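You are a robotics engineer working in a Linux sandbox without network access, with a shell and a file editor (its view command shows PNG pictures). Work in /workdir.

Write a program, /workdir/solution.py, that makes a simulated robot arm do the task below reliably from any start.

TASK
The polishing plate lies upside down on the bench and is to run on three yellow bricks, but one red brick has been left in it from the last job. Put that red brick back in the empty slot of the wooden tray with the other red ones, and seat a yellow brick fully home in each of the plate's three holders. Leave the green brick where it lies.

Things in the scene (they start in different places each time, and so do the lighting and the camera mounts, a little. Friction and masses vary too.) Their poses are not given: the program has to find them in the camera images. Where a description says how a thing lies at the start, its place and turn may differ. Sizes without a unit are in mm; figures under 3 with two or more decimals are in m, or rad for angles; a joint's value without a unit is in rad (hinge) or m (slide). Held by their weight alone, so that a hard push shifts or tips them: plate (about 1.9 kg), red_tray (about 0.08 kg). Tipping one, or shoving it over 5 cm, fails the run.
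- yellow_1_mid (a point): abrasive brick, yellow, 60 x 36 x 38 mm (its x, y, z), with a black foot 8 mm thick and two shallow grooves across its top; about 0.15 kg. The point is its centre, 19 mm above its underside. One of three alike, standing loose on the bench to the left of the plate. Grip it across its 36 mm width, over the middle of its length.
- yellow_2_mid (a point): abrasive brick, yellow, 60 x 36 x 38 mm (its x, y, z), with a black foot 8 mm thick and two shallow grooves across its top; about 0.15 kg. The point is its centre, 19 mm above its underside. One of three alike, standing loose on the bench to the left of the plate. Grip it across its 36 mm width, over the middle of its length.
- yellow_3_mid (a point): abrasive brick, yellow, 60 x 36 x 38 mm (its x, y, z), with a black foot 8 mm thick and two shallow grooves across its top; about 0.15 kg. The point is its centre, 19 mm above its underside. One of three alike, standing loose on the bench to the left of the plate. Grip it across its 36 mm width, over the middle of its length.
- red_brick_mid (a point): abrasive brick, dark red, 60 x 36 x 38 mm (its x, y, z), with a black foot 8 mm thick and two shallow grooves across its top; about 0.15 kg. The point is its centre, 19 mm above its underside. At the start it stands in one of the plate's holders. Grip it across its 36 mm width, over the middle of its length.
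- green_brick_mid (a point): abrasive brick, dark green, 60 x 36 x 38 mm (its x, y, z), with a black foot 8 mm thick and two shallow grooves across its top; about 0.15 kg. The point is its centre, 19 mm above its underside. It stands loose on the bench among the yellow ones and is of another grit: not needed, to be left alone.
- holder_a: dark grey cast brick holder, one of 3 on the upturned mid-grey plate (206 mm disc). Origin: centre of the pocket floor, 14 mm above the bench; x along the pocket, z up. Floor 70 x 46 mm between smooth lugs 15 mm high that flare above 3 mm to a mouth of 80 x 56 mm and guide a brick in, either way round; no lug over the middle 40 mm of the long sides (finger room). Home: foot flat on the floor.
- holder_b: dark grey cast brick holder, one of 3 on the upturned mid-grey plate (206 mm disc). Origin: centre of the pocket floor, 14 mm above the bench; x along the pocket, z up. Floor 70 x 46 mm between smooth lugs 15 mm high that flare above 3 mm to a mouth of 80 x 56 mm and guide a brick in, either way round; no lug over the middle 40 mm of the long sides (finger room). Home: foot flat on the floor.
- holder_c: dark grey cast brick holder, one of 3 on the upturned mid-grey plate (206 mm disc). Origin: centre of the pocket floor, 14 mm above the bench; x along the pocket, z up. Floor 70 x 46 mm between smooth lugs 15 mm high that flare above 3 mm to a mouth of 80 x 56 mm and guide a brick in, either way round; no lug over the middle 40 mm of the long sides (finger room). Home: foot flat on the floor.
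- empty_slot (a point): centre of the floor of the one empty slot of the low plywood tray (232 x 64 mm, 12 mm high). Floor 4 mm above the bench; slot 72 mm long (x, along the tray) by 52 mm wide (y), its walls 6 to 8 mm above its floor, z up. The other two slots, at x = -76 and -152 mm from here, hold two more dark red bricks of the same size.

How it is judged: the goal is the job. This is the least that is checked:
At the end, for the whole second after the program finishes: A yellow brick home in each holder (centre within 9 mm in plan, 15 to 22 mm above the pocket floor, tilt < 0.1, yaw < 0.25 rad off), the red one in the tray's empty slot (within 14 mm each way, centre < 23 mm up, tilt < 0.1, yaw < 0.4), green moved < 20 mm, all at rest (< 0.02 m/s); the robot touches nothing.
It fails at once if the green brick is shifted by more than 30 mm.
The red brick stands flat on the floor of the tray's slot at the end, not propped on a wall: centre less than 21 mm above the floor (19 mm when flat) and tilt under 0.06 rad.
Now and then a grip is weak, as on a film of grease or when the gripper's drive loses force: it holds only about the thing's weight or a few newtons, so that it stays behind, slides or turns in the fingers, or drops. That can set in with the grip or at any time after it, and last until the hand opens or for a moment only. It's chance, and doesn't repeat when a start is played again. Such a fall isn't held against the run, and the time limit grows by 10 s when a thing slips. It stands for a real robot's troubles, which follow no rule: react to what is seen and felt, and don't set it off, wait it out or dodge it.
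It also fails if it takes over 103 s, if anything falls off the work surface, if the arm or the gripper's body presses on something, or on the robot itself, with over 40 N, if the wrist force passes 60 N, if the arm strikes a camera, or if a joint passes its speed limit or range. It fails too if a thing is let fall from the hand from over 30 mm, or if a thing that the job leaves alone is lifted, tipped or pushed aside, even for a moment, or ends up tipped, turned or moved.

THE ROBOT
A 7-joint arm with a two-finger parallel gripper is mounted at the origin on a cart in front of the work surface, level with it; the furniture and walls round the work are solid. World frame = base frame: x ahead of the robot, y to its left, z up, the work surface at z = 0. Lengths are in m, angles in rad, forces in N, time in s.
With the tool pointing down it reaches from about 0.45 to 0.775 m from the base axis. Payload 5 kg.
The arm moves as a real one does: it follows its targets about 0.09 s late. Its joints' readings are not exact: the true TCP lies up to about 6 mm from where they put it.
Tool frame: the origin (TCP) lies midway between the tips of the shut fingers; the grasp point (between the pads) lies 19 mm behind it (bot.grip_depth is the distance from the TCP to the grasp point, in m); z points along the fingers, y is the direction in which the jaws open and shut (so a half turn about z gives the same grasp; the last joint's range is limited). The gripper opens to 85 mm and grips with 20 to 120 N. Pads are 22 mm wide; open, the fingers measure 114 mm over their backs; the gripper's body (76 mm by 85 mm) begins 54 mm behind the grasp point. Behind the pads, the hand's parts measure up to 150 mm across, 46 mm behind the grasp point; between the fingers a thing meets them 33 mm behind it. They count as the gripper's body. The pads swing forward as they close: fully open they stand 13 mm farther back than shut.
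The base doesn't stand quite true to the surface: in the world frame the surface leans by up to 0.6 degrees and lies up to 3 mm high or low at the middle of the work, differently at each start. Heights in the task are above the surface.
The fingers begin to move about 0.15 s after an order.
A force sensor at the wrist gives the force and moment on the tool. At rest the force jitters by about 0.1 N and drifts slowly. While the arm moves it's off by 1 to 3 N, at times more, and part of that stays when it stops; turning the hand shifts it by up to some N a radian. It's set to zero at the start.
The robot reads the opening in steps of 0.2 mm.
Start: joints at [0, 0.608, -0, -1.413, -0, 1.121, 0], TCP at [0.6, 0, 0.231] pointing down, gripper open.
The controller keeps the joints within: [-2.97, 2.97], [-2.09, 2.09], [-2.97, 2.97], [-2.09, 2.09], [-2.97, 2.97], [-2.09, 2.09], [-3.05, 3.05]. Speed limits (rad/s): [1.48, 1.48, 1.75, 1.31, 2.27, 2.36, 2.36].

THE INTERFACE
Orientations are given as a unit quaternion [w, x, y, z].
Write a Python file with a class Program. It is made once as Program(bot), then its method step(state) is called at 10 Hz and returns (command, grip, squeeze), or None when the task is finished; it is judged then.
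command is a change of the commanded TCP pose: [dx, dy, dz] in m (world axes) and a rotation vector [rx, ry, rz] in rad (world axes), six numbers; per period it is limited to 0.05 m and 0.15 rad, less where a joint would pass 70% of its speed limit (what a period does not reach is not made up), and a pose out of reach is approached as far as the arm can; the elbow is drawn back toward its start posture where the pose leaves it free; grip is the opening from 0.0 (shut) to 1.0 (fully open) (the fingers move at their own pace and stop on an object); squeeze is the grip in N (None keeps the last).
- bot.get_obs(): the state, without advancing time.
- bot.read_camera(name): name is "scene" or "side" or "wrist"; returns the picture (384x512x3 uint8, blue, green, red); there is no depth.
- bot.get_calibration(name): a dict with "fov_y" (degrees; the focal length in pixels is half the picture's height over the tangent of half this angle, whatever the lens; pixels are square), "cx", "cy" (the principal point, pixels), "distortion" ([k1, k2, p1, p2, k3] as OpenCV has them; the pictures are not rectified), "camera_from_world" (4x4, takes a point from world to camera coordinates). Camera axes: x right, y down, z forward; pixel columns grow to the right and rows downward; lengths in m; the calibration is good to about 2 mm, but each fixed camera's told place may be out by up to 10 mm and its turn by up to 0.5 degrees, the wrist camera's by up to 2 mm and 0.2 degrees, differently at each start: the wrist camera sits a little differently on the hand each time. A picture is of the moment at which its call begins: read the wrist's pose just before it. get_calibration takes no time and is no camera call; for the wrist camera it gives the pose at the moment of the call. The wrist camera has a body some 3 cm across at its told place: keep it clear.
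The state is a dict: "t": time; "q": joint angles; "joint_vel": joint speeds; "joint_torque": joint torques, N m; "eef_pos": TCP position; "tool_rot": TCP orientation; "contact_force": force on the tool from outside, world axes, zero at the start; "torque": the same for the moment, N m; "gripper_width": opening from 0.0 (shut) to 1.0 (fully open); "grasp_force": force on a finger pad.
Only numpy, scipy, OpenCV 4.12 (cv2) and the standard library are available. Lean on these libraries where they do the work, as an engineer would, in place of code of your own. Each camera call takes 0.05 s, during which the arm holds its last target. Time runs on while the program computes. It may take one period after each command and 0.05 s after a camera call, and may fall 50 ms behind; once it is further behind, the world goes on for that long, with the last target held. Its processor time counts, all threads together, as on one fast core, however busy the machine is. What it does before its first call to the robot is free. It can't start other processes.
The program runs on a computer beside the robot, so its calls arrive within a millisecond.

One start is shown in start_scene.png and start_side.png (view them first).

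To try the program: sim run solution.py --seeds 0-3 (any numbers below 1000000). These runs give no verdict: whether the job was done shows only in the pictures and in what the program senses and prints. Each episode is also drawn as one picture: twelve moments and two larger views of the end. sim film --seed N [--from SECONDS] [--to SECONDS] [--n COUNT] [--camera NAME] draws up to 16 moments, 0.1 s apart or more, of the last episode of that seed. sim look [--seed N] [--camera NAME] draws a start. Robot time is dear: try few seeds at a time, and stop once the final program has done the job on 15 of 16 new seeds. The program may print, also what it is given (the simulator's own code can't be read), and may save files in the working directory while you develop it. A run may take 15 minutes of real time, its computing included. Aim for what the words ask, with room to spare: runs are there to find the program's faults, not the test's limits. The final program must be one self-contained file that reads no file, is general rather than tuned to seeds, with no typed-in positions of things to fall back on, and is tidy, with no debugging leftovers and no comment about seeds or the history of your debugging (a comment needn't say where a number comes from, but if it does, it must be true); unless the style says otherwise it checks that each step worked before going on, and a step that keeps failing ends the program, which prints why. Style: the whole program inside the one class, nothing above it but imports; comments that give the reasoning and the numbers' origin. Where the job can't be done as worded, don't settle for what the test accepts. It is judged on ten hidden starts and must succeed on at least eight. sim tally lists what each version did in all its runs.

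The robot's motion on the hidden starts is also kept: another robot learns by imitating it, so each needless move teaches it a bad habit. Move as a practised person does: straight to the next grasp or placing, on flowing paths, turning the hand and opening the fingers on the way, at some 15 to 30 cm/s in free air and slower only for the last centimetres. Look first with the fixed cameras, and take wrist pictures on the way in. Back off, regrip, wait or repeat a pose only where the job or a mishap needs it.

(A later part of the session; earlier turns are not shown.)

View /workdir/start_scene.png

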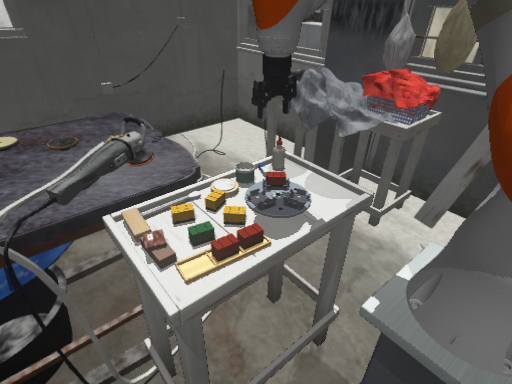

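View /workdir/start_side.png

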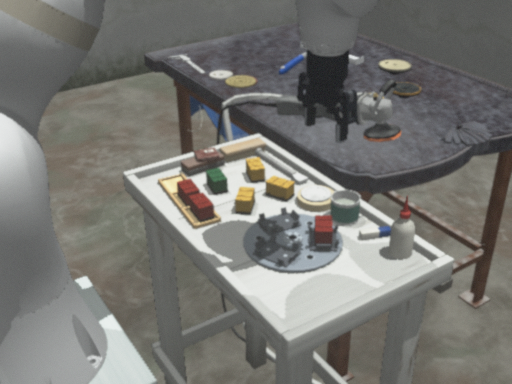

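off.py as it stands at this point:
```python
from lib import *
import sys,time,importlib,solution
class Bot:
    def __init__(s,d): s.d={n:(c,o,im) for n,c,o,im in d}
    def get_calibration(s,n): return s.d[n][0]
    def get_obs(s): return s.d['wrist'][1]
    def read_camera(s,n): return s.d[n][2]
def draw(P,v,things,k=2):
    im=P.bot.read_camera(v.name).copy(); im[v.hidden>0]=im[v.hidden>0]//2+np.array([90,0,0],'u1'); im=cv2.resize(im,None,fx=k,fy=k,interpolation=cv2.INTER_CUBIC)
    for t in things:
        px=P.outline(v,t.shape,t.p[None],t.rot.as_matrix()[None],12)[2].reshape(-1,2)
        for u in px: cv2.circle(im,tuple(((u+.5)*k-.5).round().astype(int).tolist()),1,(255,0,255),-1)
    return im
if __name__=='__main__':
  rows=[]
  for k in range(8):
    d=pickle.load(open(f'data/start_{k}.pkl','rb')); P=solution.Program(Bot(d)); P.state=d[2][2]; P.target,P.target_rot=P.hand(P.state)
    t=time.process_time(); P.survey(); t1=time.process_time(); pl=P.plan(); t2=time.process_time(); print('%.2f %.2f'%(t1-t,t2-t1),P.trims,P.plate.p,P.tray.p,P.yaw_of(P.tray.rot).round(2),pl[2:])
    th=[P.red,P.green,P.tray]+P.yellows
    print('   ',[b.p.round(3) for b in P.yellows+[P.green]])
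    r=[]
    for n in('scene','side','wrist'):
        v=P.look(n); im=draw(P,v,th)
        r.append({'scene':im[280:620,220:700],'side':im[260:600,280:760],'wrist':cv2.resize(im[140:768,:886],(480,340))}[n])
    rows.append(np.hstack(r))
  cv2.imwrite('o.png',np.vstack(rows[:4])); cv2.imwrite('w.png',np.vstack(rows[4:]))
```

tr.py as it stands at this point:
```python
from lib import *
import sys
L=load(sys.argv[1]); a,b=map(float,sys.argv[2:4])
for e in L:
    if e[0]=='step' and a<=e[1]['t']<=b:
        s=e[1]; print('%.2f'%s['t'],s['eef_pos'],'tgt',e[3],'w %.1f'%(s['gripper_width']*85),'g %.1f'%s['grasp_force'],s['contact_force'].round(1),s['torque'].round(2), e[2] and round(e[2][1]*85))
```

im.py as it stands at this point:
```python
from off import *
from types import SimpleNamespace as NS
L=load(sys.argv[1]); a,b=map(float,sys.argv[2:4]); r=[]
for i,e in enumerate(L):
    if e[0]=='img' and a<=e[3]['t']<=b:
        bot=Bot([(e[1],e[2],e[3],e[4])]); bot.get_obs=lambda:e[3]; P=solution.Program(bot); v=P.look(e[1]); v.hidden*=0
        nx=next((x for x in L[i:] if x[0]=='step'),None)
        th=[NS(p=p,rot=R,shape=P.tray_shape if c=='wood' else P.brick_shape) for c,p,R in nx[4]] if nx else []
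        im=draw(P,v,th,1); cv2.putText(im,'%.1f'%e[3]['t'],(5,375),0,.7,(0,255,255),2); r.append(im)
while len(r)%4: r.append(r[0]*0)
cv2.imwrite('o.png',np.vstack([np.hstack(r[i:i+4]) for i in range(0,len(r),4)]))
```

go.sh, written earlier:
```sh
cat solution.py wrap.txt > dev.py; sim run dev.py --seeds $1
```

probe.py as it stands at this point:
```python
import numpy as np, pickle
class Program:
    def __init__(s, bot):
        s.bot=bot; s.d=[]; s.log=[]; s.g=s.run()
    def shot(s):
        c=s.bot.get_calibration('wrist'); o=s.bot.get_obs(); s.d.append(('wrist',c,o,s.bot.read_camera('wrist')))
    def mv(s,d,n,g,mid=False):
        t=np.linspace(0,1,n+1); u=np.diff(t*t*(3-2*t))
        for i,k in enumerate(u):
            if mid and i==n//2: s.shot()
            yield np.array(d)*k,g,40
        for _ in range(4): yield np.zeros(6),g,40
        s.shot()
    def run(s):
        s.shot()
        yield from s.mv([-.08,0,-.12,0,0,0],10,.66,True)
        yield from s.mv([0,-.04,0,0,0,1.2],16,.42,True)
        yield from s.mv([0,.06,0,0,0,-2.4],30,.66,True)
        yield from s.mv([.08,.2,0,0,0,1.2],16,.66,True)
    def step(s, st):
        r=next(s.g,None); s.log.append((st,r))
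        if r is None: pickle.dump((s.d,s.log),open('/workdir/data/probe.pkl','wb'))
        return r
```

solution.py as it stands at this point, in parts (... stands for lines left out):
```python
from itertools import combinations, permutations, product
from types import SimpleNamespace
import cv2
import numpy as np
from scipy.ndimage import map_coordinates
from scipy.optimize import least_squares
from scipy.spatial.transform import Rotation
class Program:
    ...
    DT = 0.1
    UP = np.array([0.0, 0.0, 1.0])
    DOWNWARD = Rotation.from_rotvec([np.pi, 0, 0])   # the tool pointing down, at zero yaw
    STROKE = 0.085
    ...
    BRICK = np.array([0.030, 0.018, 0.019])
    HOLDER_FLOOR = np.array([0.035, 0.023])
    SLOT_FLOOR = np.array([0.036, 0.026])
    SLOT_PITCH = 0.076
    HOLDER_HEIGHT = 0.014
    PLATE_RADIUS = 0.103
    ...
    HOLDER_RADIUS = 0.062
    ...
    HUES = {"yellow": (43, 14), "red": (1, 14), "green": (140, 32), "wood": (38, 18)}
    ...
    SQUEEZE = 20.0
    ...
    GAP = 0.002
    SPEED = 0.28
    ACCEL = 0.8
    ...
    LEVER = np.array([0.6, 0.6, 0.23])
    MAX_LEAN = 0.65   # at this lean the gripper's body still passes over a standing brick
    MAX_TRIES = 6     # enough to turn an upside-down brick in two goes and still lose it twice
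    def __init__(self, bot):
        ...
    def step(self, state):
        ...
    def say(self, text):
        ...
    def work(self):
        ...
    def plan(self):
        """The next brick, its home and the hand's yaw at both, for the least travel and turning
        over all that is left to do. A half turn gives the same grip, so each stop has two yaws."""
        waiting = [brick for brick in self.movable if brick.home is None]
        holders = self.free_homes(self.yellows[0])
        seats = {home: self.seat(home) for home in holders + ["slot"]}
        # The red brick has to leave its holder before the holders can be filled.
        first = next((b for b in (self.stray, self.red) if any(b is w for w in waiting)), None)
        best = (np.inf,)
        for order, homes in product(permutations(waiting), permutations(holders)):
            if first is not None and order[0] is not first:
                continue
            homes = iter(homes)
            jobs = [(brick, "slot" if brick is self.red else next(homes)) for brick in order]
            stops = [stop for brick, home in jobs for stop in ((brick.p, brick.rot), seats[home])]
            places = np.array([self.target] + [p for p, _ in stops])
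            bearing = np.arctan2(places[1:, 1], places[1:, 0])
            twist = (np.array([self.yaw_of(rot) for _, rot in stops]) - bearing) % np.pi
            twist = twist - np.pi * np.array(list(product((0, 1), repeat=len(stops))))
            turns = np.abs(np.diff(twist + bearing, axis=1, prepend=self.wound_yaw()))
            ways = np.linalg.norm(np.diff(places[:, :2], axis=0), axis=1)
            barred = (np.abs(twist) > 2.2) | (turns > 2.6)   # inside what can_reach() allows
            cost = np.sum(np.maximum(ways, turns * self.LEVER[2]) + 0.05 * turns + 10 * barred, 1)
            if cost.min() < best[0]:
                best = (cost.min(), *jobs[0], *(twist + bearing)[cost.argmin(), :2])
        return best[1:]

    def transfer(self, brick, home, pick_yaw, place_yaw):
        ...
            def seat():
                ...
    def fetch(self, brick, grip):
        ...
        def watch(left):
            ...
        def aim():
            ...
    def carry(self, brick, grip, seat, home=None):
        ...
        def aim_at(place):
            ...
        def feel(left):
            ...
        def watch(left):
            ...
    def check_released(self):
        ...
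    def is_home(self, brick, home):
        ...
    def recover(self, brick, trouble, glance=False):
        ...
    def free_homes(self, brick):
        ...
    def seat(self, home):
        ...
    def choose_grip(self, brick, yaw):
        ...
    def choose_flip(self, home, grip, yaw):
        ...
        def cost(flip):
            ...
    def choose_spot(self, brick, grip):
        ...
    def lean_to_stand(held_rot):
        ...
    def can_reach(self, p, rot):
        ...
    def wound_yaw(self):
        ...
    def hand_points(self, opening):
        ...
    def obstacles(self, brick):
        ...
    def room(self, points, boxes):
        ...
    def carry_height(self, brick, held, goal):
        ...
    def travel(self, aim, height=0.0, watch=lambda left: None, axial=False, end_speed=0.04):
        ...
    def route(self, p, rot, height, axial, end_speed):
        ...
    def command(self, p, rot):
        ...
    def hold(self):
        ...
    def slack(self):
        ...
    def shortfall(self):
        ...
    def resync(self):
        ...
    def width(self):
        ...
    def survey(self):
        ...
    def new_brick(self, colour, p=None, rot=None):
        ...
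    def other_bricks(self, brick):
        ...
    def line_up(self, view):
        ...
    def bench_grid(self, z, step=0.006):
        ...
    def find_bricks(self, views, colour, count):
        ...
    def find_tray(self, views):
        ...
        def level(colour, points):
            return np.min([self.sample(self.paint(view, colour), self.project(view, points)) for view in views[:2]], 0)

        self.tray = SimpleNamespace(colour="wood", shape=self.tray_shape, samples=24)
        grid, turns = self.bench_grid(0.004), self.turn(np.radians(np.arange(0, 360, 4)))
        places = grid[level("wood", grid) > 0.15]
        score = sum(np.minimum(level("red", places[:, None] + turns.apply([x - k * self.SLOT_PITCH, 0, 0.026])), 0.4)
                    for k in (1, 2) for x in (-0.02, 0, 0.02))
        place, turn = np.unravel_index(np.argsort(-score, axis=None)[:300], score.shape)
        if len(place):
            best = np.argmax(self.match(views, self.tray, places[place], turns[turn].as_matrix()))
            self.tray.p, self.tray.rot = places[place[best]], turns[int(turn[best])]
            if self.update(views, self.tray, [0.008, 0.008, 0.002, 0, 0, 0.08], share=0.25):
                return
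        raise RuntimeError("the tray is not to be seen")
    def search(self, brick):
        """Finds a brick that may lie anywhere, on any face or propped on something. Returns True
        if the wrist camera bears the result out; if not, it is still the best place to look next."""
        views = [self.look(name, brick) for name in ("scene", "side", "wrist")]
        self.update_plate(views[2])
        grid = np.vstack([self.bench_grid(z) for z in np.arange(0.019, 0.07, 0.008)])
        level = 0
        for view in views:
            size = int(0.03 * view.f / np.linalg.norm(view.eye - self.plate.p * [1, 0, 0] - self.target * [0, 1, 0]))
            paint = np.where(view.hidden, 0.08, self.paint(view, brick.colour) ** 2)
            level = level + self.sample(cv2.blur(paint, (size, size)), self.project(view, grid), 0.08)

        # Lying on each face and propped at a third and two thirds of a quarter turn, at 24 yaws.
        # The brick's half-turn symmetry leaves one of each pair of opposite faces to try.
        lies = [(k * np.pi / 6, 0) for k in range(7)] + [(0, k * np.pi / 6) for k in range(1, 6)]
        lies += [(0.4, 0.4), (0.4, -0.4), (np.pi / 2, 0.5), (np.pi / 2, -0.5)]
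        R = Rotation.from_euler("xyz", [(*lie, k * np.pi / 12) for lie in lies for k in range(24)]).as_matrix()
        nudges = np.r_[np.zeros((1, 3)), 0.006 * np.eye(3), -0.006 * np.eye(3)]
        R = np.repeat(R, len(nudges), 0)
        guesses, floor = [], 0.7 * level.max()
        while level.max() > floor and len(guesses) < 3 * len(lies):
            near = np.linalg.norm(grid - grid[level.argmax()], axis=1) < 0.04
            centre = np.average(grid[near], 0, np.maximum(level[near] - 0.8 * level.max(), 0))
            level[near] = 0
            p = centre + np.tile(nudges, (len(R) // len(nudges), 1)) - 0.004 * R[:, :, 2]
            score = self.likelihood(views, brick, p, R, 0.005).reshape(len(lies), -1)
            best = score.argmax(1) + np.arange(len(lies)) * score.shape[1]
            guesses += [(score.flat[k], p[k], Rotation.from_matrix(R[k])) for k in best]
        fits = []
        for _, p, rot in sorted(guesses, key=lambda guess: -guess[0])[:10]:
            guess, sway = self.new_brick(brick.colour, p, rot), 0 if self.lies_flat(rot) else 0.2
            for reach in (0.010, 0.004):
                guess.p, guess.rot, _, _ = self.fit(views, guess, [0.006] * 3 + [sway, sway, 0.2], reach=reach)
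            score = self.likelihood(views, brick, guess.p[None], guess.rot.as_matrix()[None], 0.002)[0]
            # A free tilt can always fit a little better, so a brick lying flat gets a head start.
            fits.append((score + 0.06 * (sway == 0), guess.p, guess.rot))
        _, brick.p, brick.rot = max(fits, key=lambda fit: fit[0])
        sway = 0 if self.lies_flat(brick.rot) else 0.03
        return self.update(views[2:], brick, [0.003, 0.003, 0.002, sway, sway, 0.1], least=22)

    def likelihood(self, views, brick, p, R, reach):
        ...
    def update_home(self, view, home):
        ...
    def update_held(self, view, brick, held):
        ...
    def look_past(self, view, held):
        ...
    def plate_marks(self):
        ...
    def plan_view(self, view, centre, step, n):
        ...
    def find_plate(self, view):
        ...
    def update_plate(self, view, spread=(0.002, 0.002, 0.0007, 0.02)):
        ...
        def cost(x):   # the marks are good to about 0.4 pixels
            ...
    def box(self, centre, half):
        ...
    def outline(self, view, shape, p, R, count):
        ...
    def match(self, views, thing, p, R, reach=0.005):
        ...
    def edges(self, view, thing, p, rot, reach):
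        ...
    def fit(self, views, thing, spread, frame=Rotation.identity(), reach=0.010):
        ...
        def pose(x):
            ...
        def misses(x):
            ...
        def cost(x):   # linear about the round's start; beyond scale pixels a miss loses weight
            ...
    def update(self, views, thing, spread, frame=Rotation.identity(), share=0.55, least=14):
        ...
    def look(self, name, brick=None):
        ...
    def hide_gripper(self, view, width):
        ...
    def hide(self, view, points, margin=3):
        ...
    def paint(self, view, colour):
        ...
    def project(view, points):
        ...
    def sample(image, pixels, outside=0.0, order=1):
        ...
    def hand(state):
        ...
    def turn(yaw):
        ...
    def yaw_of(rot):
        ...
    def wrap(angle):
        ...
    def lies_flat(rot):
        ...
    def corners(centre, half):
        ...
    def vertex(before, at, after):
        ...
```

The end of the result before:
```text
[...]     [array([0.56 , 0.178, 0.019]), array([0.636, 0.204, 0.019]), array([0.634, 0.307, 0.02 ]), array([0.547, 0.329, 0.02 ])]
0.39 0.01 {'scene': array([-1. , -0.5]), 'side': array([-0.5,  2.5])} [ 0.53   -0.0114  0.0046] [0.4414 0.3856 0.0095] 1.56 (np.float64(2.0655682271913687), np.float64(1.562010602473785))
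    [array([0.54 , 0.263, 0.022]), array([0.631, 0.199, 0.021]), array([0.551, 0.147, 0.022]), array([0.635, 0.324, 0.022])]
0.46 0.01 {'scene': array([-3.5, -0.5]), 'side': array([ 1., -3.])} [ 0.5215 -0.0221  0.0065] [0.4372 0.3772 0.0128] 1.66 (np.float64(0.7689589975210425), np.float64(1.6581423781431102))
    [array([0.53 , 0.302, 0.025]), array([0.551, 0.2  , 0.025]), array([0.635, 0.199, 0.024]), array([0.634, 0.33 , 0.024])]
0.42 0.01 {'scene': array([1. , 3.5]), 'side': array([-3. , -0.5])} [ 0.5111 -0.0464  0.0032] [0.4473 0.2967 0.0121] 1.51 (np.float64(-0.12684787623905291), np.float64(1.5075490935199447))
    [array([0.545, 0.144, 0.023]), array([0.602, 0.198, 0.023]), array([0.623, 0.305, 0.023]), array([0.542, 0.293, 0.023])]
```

```bash
cd /workdir; python3 - <<'E'
s=open('solution.py').read()
s=s.replace('''            if self.update(views, self.tray, [0.008, 0.008, 0.002, 0, 0, 0.08], share=0.25):
                return
''','''            spread = [0.008, 0.008, 0.002, 0, 0, 0.08]
            self.update(views, self.tray, spread, share=0.2)
            # The long sides fit anywhere along the tray, so slide it until the ends fit too.
            places = self.tray.p + np.outer(np.arange(-0.04, 0.04, 0.002), self.tray.rot.apply([1, 0, 0]))
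            R = np.tile(self.tray.rot.as_matrix(), (len(places), 1, 1))
            self.tray.p = places[np.argmax(self.match(views, self.tray, places, R, 0.004))]
            if self.update(views, self.tray, spread, share=0.25):
                return
''').replace('''        self.update_plate(views[2])
        grid =''','''        self.update_home(views[2], "slot" if brick is self.red else 0)   # the fall may have moved it
        grid =''').replace("np.linalg.norm(view.eye - self.plate.p * [1, 0, 0] - self.target * [0, 1, 0])","np.linalg.norm(view.eye - self.target * [1, 1, 0])")
open('solution.py','w').write(s)
E
OMP_NUM_THREADS=1 python3 off.py | grep scene | cut -c60-150
cat > syn.py <<'E'
from off import *
from scipy.spatial.transform import Rotation as Ro
from itertools import product
rng=np.random.default_rng(int(sys.argv[1]))
s=pickle.load(open('data/start_2.pkl','rb')); d,log=pickle.load(open('data/probe.pkl','rb'))
def render(c,im,p,R,col,name):
    k=3; big=cv2.resize(im,None,fx=k,fy=k).astype('f4'); lay=np.zeros_like(big); m=np.zeros(big.shape[:2],'f4'); eye=np.linalg.inv(c['camera_from_world'])[:3,3]
    B=[([0,0,.004],[.0288,.01665,.015],col),([0,0,-.015],[.03,.018,.004],(22,22,24))]
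    if R.inv().apply(eye-p)[2]>-.011: B=B[::-1]
    for ce,h,co in B:
        for a,sg in product(range(3),(-1,1)):
            n=np.eye(3)[a]*sg; u,v=np.eye(3)[(a+1)%3],np.eye(3)[(a+2)%3]
            q=p+R.apply(np.array(ce)+np.array([n+u+v,n+u-v,n-u-v,n-u+v])*h)
            if R.apply(n)@(eye-q[0])>0:
                px=((proj(c,q)+.5)*k-.5).round().astype('i4'); cv2.fillConvexPoly(lay,px,(np.array(co)*(.55+.45*max(R.apply(n)[2],-.2))).tolist()); cv2.fillConvexPoly(m,px,1)
    f=lambda x:cv2.GaussianBlur(cv2.resize(x,(512,384),interpolation=cv2.INTER_AREA),(0,0),.7)
    m=f(m)[...,None]
    if name=='wrist': m2=(im.max(2)<32)&(np.arange(384)[:,None]>235); return np.where(m2[...,None],im,im*(1-m)+f(lay)+rng.normal(0,1.5,im.shape)).clip(0,255).astype('u1')
    return (im*(1-m)+f(lay)).clip(0,255).astype('u1')
P=solution.Program(Bot(s)); P.state=s[2][2]; P.target,P.target_rot=P.hand(P.state); P.survey()
for it in range(16):
    col=['yellow','red'][it%2]; b=P.new_brick(col); P.movable=[P.red]+P.yellows+[b]
    kind=it//2%8
    lie=[(0,0),(np.pi/2,0),(np.pi/2,0),(0,np.pi/2),(np.pi,0),(.3,.2),(1.2,0.1),(0,.4)][kind]
    R=Ro.from_euler('xyz',[*lie,rng.uniform(-3.14,3.14)]); p=np.array([rng.uniform(.52,.6),rng.uniform(.105,.125),0]); 
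    if it%4==3: p[:2]=[.6,-.14]
    p[2]=np.abs(R.as_matrix()[2])@P.BRICK+P.plate.p[2]
    V=[]
    for n,c,o,im in s[:2]+[d[1]]:
        c2=dict(c); 
        if n!='wrist': c2['cx']=c['cx']+P.trims[n][0]+rng.normal(0,.8); c2['cy']=c['cy']+P.trims[n][1]+rng.normal(0,.8)
        V.append((n,c,o,render(c2,im,p,R,{'yellow':(70,160,200),'red':(40,45,130)}[col],n)))
    P.bot=Bot(V); P.target,P.target_rot=P.hand(d[1][2]); t=time.process_time(); ok=P.search(b); t=time.process_time()-t
    err=min((b.rot.inv()*R*P.turn(a)).magnitude() for a in(0,np.pi))
    out='%s lie %s ok %s dp %s drot %.2f t %.2f'%(col,np.round(lie,1),ok,((b.p-p)*1000).round(1),err,t)
    try:
        t=time.process_time(); g=P.choose_grip(b,0); out+=' | direct %s w %.3f axis %s cost %.2f'%(g.direct,g.width,g.tool.apply(P.UP).round(2),g.cost)
        if not g.direct:
            P.target,P.target_rot=b.p+b.rot.apply(g.p),g.tool; sp,r=P.choose_spot(b,g)(); out+=' spot %s upz %.2f'%(sp.round(3),r.apply(P.UP)[2])
        out+=' t %.2f'%(time.process_time()-t)
    except RuntimeError as e: out+=str(e)
    print(out)
E
OMP_NUM_THREADS=1 python3 syn.py 0
```

View /workdir/w.png

```text
5. ])} [0.5206 0.0314 0.004 ] [0.4362 0.351  0.0122] 1.58 (np.float64(1.230129480124251), n
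-4.])} [ 0.5079 -0.0259  0.001 ] [0.4397 0.3941 0.0086] 1.47 (np.float64(-1.021365735491612
, 3. ])} [ 0.5012 -0.0304  0.0002] [0.4478 0.3295 0.0066] 1.57 (np.float64(2.07137917467635
 4.])} [0.5208 0.0245 0.0052] [0.4475 0.3861 0.0149] 1.43 (np.float64(1.6816444082180335), 
 , -1.5])} [ 0.5167 -0.0184 -0.0003] [0.4511 0.3072 0.0085] 1.49 (np.float64(0.228261529032
5,  2.5])} [ 0.53   -0.0114  0.0046] [0.4422 0.3726 0.011 ] 1.56 (np.float64(2.065568227191
, -3.])} [ 0.5215 -0.0221  0.0065] [0.437  0.3772 0.0132] 1.66 (np.float64(0.76895899752104
 -0.5])} [ 0.5111 -0.0464  0.0032] [0.4472 0.2763 0.0104] 1.5 (np.float64(-0.12684787623905
yellow lie [0 0] ok True dp [ 0.2 -0.1  0.5] drot 0.00 t 0.45 | direct True w 0.036 axis [ 0.  0. -1.] cost 0.09 t 0.00
red lie [0 0] ok True dp [ 0.1 -0.6  1.4] drot 0.00 t 0.49 | direct True w 0.036 axis [ 0.  0. -1.] cost 0.12 t 0.00
yellow lie [1.6 0. ] ok True dp [ 0.6 -0.3  1.3] drot 0.00 t 0.46 | direct False w 0.060 axis [-0.24 -0.55 -0.8 ] cost 2.77 spot [0.588 0.114 0.023] upz 0.96 t 0.04
red lie [1.6 0. ] ok True dp [ 0.2 -1.  -1.4] drot 0.02 t 0.45 | direct False w 0.060 axis [-0.29  0.53 -0.8 ] cost 2.76 spot [0.612 0.09  0.023] upz 0.96 t 0.03
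yellow lie [1.6 0. ] ok True dp [ 0.6 -0.7  1.9] drot 0.01 t 0.43 | direct False w 0.060 axis [-0.53 -0.29 -0.8 ] cost 3.71 spot [0.588 0.114 0.023] upz 0.96 t 0.03
red lie [1.6 0. ] ok True dp [ 0.2 -0.1  0.1] drot 0.00 t 0.49 | direct False w 0.060 axis [-0.46  0.4  -0.8 ] cost 2.73 spot [0.588 0.114 0.023] upz 0.96 t 0.03
yellow lie [0.  1.6] ok True dp [ 0.4 -0.9  2.7] drot 0.01 t 0.52 | direct False w 0.036 axis [-0.52 -0.31 -0.8 ] cost 2.71 spot [0.6   0.114 0.026] upz 0.96 t 0.04
red lie [0.  1.6] ok True dp [ 0.1 -0.1 -0.2] drot 0.00 t 0.48 | direct False w 0.036 axis [-0.6  -0.06 -0.8 ] cost 3.27 spot [0.612 0.09  0.026] upz 0.96 t 0.03
yellow lie [3.1 0. ] ok True dp [ 0.5  0.6 -3.5] drot 0.09 t 0.63 | direct False w 0.036 axis [ 0.42  0.43 -0.8 ] cost 7.68 spot [0.588 0.114 0.033] upz -0.18 t 0.03
red lie [3.1 0. ] ok True dp [ 0.5 -0.7 -0.6] drot 0.00 t 0.55 | direct False w 0.060 axis [ 0.44 -0.41 -0.8 ] cost 7.44 spot [0.6   0.102 0.022] upz -0.27 t 0.03
yellow lie [0.3 0.2] ok True dp [ 0.4 -0.3  0.1] drot 0.03 t 0.39 | direct True w 0.036 axis [-0.22  0.13 -0.97] cost 0.30 t 0.00
red lie [0.3 0.2] ok True dp [ 0.1 -0.1 -0.1] drot 0.02 t 0.39 | direct True w 0.036 axis [ 0.03 -0.28 -0.96] cost 0.23 t 0.00
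yellow lie [1.2 0.1] ok True dp [ 0.2 -0.5  1. ] drot 0.03 t 0.42 | direct False w 0.060 axis [-0.14  0.6  -0.79] cost 1.87 spot [0.588 0.114 0.019] upz 1.00 t 0.03
red lie [1.2 0.1] ok True dp [-0.2 -0.1 -0.3] drot 0.02 t 0.42 | direct False w 0.060 axis [ 0.05  0.61 -0.79] cost 1.86 spot [0.588 0.114 0.019] upz 1.00 t 0.03
yellow lie [0.  0.4] ok True dp [ 0.5 -0.5  1.6] drot 0.01 t 0.42 | direct True w 0.036 axis [ 0.15  0.28 -0.95] cost 0.29 t 0.00
red lie [0.  0.4] ok True dp [-0.3 -1.6 -2.8] drot 0.04 t 0.42 | direct True w 0.036 axis [-0.03  0.32 -0.95] cost 0.28 t 0.00
```

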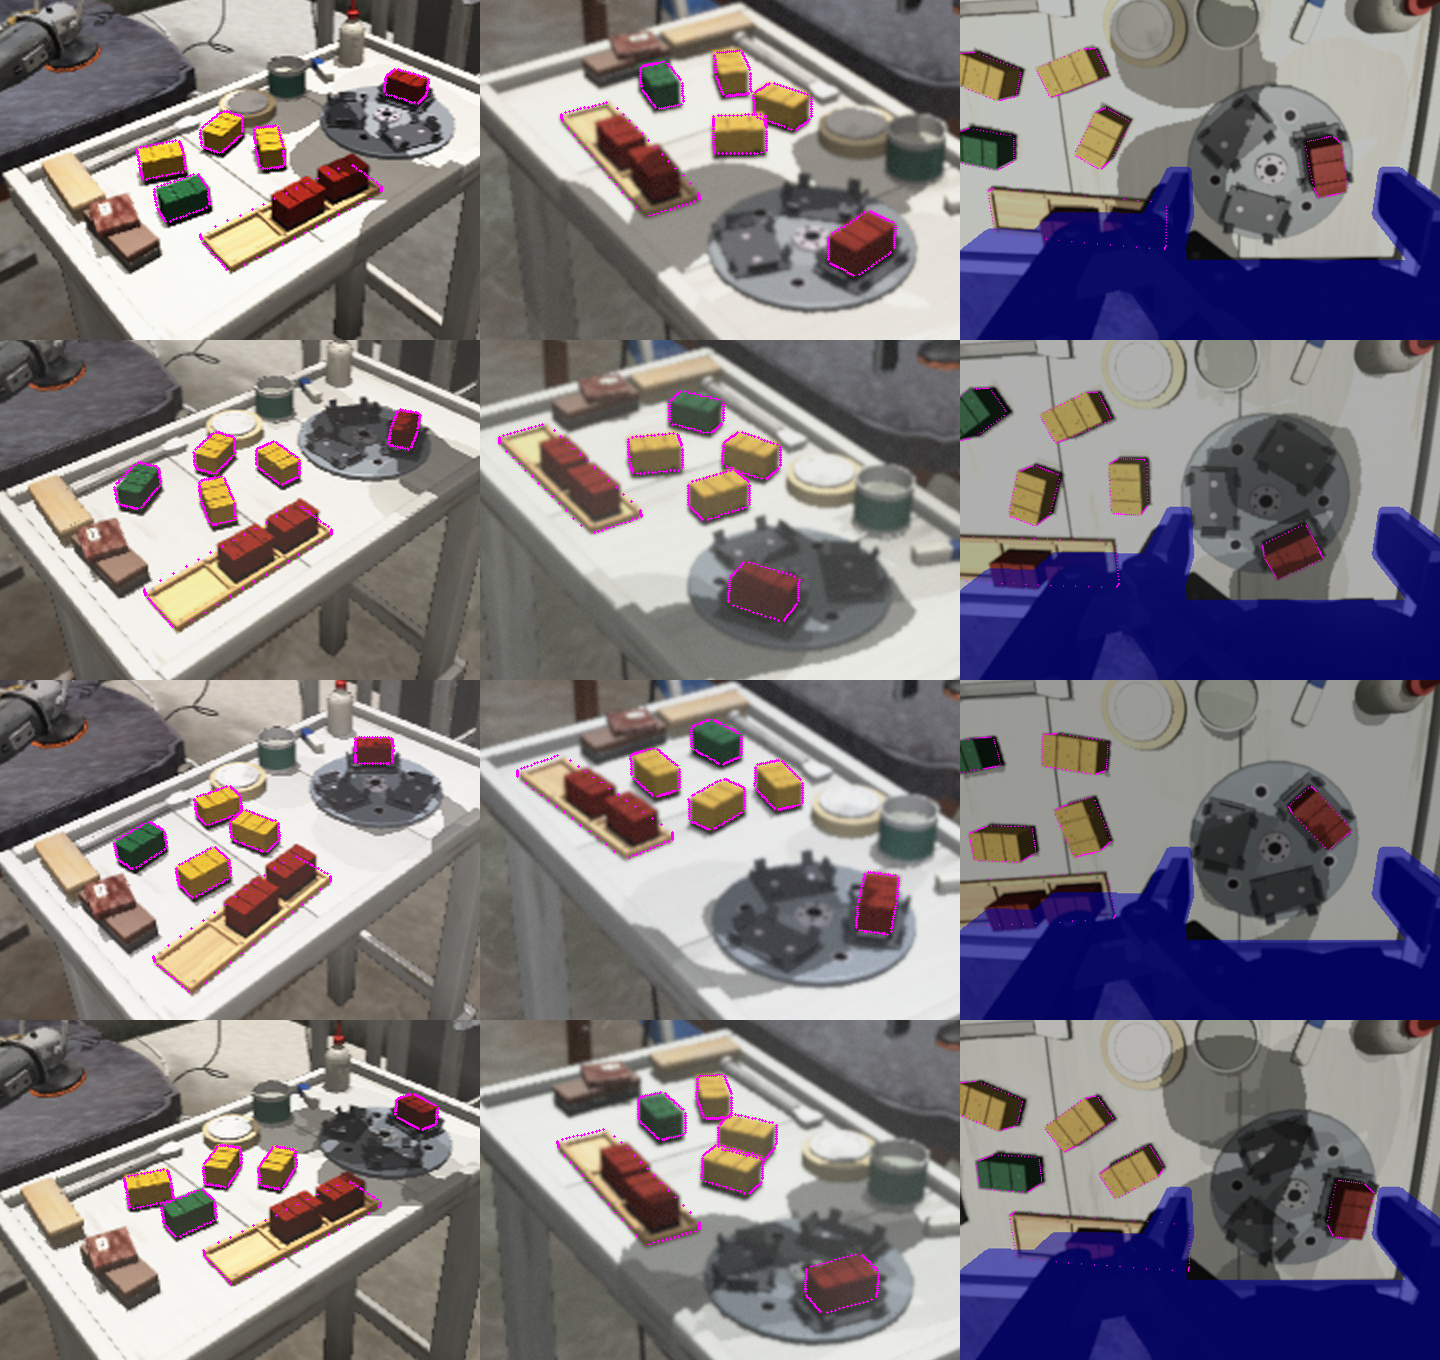

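```bash
cd /workdir; python3 - <<'E'
s=open('solution.py').read()
s=s.replace('''            if cost.min() < best[0]:
''','''            for k, (_, home) in enumerate(jobs):
                if home == "slot":   # the brick hides the slot unless the camera is at the tray's empty end
                    cost += np.cos((twist + bearing)[:, 2 * k + 1] - self.yaw_of(self.tray.rot)) < 0
            if cost.min() < best[0]:
''')
open('solution.py','w').write(s)
E
sh go.sh 0-3
```

```text
seed 0: ran (21.79 s, 0.29 s of it while the program computed)
  peaks (forces smoothed over 0.04 s; joint_speed as a share of its limit): {'wrist_N': 6.7, 'joint_speed': 0.6}
  printed:
    /workdir/data/run_a430.pkl
      5.9 s:   home? slot True off [ 0.   0.2 -0.2] yaw 0.01 tilt 0.02
     10.5 s:   home? 1 True off [-0.4 -0.4  1.4] yaw 0.00 tilt 0.02
     15.1 s:   home? 2 True off [ 0.3 -0.  -0. ] yaw -0.00 tilt 0.02
     20.1 s:   home? 0 True off [-1.   0.7  2.2] yaw -0.01 tilt 0.02
     20.5 s: done: all four bricks were seen home
seed 1: ran (20.39 s, 0.29 s of it while the program computed)
  peaks (forces smoothed over 0.04 s; joint_speed as a share of its limit): {'wrist_N': 7.73, 'joint_speed': 0.54}
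  printed:
    /workdir/data/run_d8ab.pkl
      3.6 s:   update failed: red[0.006, 0.0015, 0.006, 0, 0.08, 0]
      5.3 s:   home? slot True off [-0.7  0.3 -0.3] yaw 0.02 tilt 0.01
      9.7 s:   home? 0 True off [0.  0.2 0.6] yaw 0.01 tilt 0.02
     13.9 s:   home? 1 True off [-0.5  0.   2.3] yaw 0.01 tilt 0.01
     18.7 s:   home? 2 True off [0.4 0.3 1.3] yaw -0.01 tilt 0.02
     19.1 s: done: all four bricks were seen home
seed 2: stopped at 14.79 s: the force at the wrist passed 60 N (14.79 s, 0.38 s of it while the program computed)
  peaks (forces smoothed over 0.04 s; joint_speed as a share of its limit): {'wrist_N': 60.67, 'joint_speed': 0.56}
  printed:
    /workdir/data/run_0095.pkl
      6.3 s:   home? slot True off [ 1.   0.2 -0.6] yaw 0.01 tilt 0.02
     10.6 s:   home? 2 True off [0.  0.2 1.1] yaw -0.02 tilt 0.01
seed 3: ran (22.52 s, 0.32 s of it while the program computed)
  peaks (forces smoothed over 0.04 s; joint_speed as a share of its limit): {'wrist_N': 8.05, 'joint_speed': 0.6}
  printed:
    /workdir/data/run_7c89.pkl
      6.2 s:   home? slot True off [-0.5  0.7 -0.6] yaw 0.01 tilt 0.01
     10.4 s:   home? 0 True off [1.3 0.7 2.9] yaw -0.01 tilt 0.01
     14.8 s:   home? 1 True off [-1.1  0.6  0.8] yaw -0.00 tilt 0.01
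     20.9 s:   home? 2 True off [0.3 0.1 1.4] yaw -0.01 tilt 0.02
     21.2 s: done: all four bricks were seen home
seed 0 drawn, picture: /workdir/pics/film_16_0.png
seed 1 drawn, picture: /workdir/pics/film_16_1.png
seed 2 drawn, picture: /workdir/pics/film_16_2.png
seed 3 drawn, picture: /workdir/pics/film_16_3.png
4 run
```

```bash
cd /workdir; python3 tr.py 0095 11.5 15; python3 im.py 0095 10 15
```

View /workdir/o.png

View /workdir/pics/film_16_0.png

```text
11.58 [0.616  0.1353 0.0955] tgt [0.6281 0.1827 0.0949] w 55.9 g 0.0 [ 0.8 -0.5 -1.2] [ 0.01 -0.    0.01] 56
11.68 [0.6231 0.1621 0.0954] tgt [0.6342 0.2022 0.0887] w 55.9 g 0.0 [-0.2 -0.2 -0.4] [0. 0. 0.] 56
11.83 [0.6301 0.1883 0.093 ] tgt [0.6378 0.2138 0.0746] w 55.9 g 0.0 [-0.1 -2.5  1.3] [-0.09  0.02  0.03] 56
11.93 [0.6352 0.2044 0.0849] tgt [0.639  0.2183 0.0539] w 55.9 g 0.0 [0.8 1.3 2. ] [ 0.05 -0.05 -0.01] 56
12.08 [0.6384 0.2152 0.0684] tgt [0.639  0.2184 0.0381] w 55.9 g 0.0 [0.5 0.5 2.4] [ 0.   -0.03  0.01] 56
12.18 [0.6389 0.2181 0.0506] tgt [0.639  0.2184 0.0275] w 55.9 g 0.0 [ 0.9  1.  -0.3] [ 0.03 -0.    0.01] 56
12.28 [0.6389 0.2184 0.0361] tgt [0.639  0.2184 0.0203] w 55.9 g 0.0 [-0.  -0.3 -0.2] [-0.    0.    0.01] 56
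12.38 [0.6389 0.2184 0.026 ] tgt [0.639  0.2184 0.0154] w 55.9 g 0.0 [-0.4  0.1 -0.3] [ 0.01 -0.01  0.02] 0
12.48 [0.6389 0.2184 0.0193] tgt [0.639  0.2184 0.0154] w 55.9 g 0.0 [ 0.2 -0.6 -0.6] [0.01 0.01 0.  ] 0
12.58 [0.6389 0.2184 0.0158] tgt [0.639  0.2184 0.0154] w 50.2 g 0.0 [-0.2 -0.2 -1.1] [-0.01  0.02 -0.02] 0
12.68 [0.639  0.2184 0.0154] tgt [0.639  0.2184 0.0202] w 35.5 g 13.8 [-0.4  1.3 14.5] [0.75 0.8  0.  ] 0
12.78 [0.6388 0.2184 0.0168] tgt [0.6389 0.2183 0.0325] w 35.5 g 20.4 [ 0.1  0.4 -2.8] [-0.01  0.01  0.01] 0
12.88 [0.6387 0.2183 0.0235] tgt [0.6363 0.2145 0.0502] w 35.5 g 20.4 [ 0.3  0.7 -2.9] [-0.02 -0.01  0.01] 0
12.98 [0.6378 0.217  0.0368] tgt [0.6294 0.2048 0.0612] w 35.3 g 23.9 [ 0.7 -0.3 -3.1] [ 0.03 -0.04 -0.  ] 0
13.13 [0.6342 0.2117 0.0533] tgt [0.6184 0.1892 0.0643] w 35.3 g 24.0 [ 0.8  1.9 -2.9] [ 0.1  -0.04 -0.01] 0
13.23 [0.6266 0.2009 0.0613] tgt [0.6042 0.1693 0.0643] w 35.3 g 24.0 [ 1.3  1.5 -0.9] [ 0.08 -0.05  0.  ] 0
13.33 [0.615  0.1844 0.064 ] tgt [0.5895 0.1488 0.0643] w 35.3 g 24.0 [ 0.8  1.3 -2.2] [ 0.06 -0.03 -0.01] 0
13.43 [0.6009 0.1646 0.0642] tgt [0.5747 0.128  0.0643] w 35.3 g 24.0 [ 0.   0.9 -2.6] [-0.   -0.01 -0.01] 0
13.53 [0.5862 0.1439 0.0642] tgt [0.5599 0.1072 0.0643] w 35.3 g 24.0 [ 0.2  0.9 -2.1] [-0.02 -0.01 -0.01] 0
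13.63 [0.5715 0.1231 0.0642] tgt [0.5451 0.0864 0.0643] w 35.3 g 24.0 [ 0.1 -0.8 -1.4] [-0.02 -0.01 -0.  ] 0
13.73 [0.5566 0.1023 0.0643] tgt [0.5304 0.0658 0.0643] w 35.3 g 24.0 [ 0.2 -0.3 -2.2] [-0.01 -0.01  0.02] 0
13.83 [0.5419 0.0816 0.0643] tgt [0.5186 0.0492 0.0627] w 35.3 g 24.0 [-0.  -0.8 -1.9] [ 0.01 -0.01  0.  ] 0
13.98 [0.5271 0.061  0.0638] tgt [0.5112 0.0388 0.0554] w 35.3 g 24.0 [ 1.5  2.1 -1.6] [ 0.11 -0.08  0.  ] 0
14.08 [0.5174 0.0472 0.0604] tgt [0.5085 0.035  0.0465] w 35.3 g 24.0 [ 0.2 -1.  -1.3] [-0.06  0.03  0.01] 0
14.18 [0.511  0.0385 0.0531] tgt [0.5078 0.0341 0.0398] w 35.3 g 24.0 [-0.7 -1.  -1.3] [-0.05  0.05 -0.01] 0
14.28 [0.5085 0.035  0.0451] tgt [0.5078 0.034  0.0352] w 35.3 g 24.0 [-0.5 -0.4 -2.4] [-0.03  0.05 -0.  ] 0
14.38 [0.5078 0.0341 0.0389] tgt [0.5078 0.034  0.032 ] w 35.3 g 24.0 [ 0.1 -0.4 -2.4] [0.   0.02 0.01] 0
14.48 [0.5077 0.034  0.0345] tgt [0.5078 0.034  0.0299] w 35.3 g 24.0 [-0.2 -0.4 -2. ] [0.03 0.01 0.  ] 0
14.58 [0.5077 0.034  0.0316] tgt [0.5078 0.034  0.0283] w 35.3 g 24.0 [-0.2  0.5 -2.1] [0.   0.   0.01] 0
14.68 [0.5077 0.0339 0.0298] tgt [0.5078 0.034  0.0283] w 35.5 g 29.9 [-9.3 -3.8 42.8] [-0.16  1.81 -0.  ] 56
14.78 [0.5079 0.0339 0.0295] tgt [0.5078 0.034  0.0283] w 35.5 g 32.4 [-14.6  -2.8  60.8] [-0.22  2.85  0.09] 56
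```

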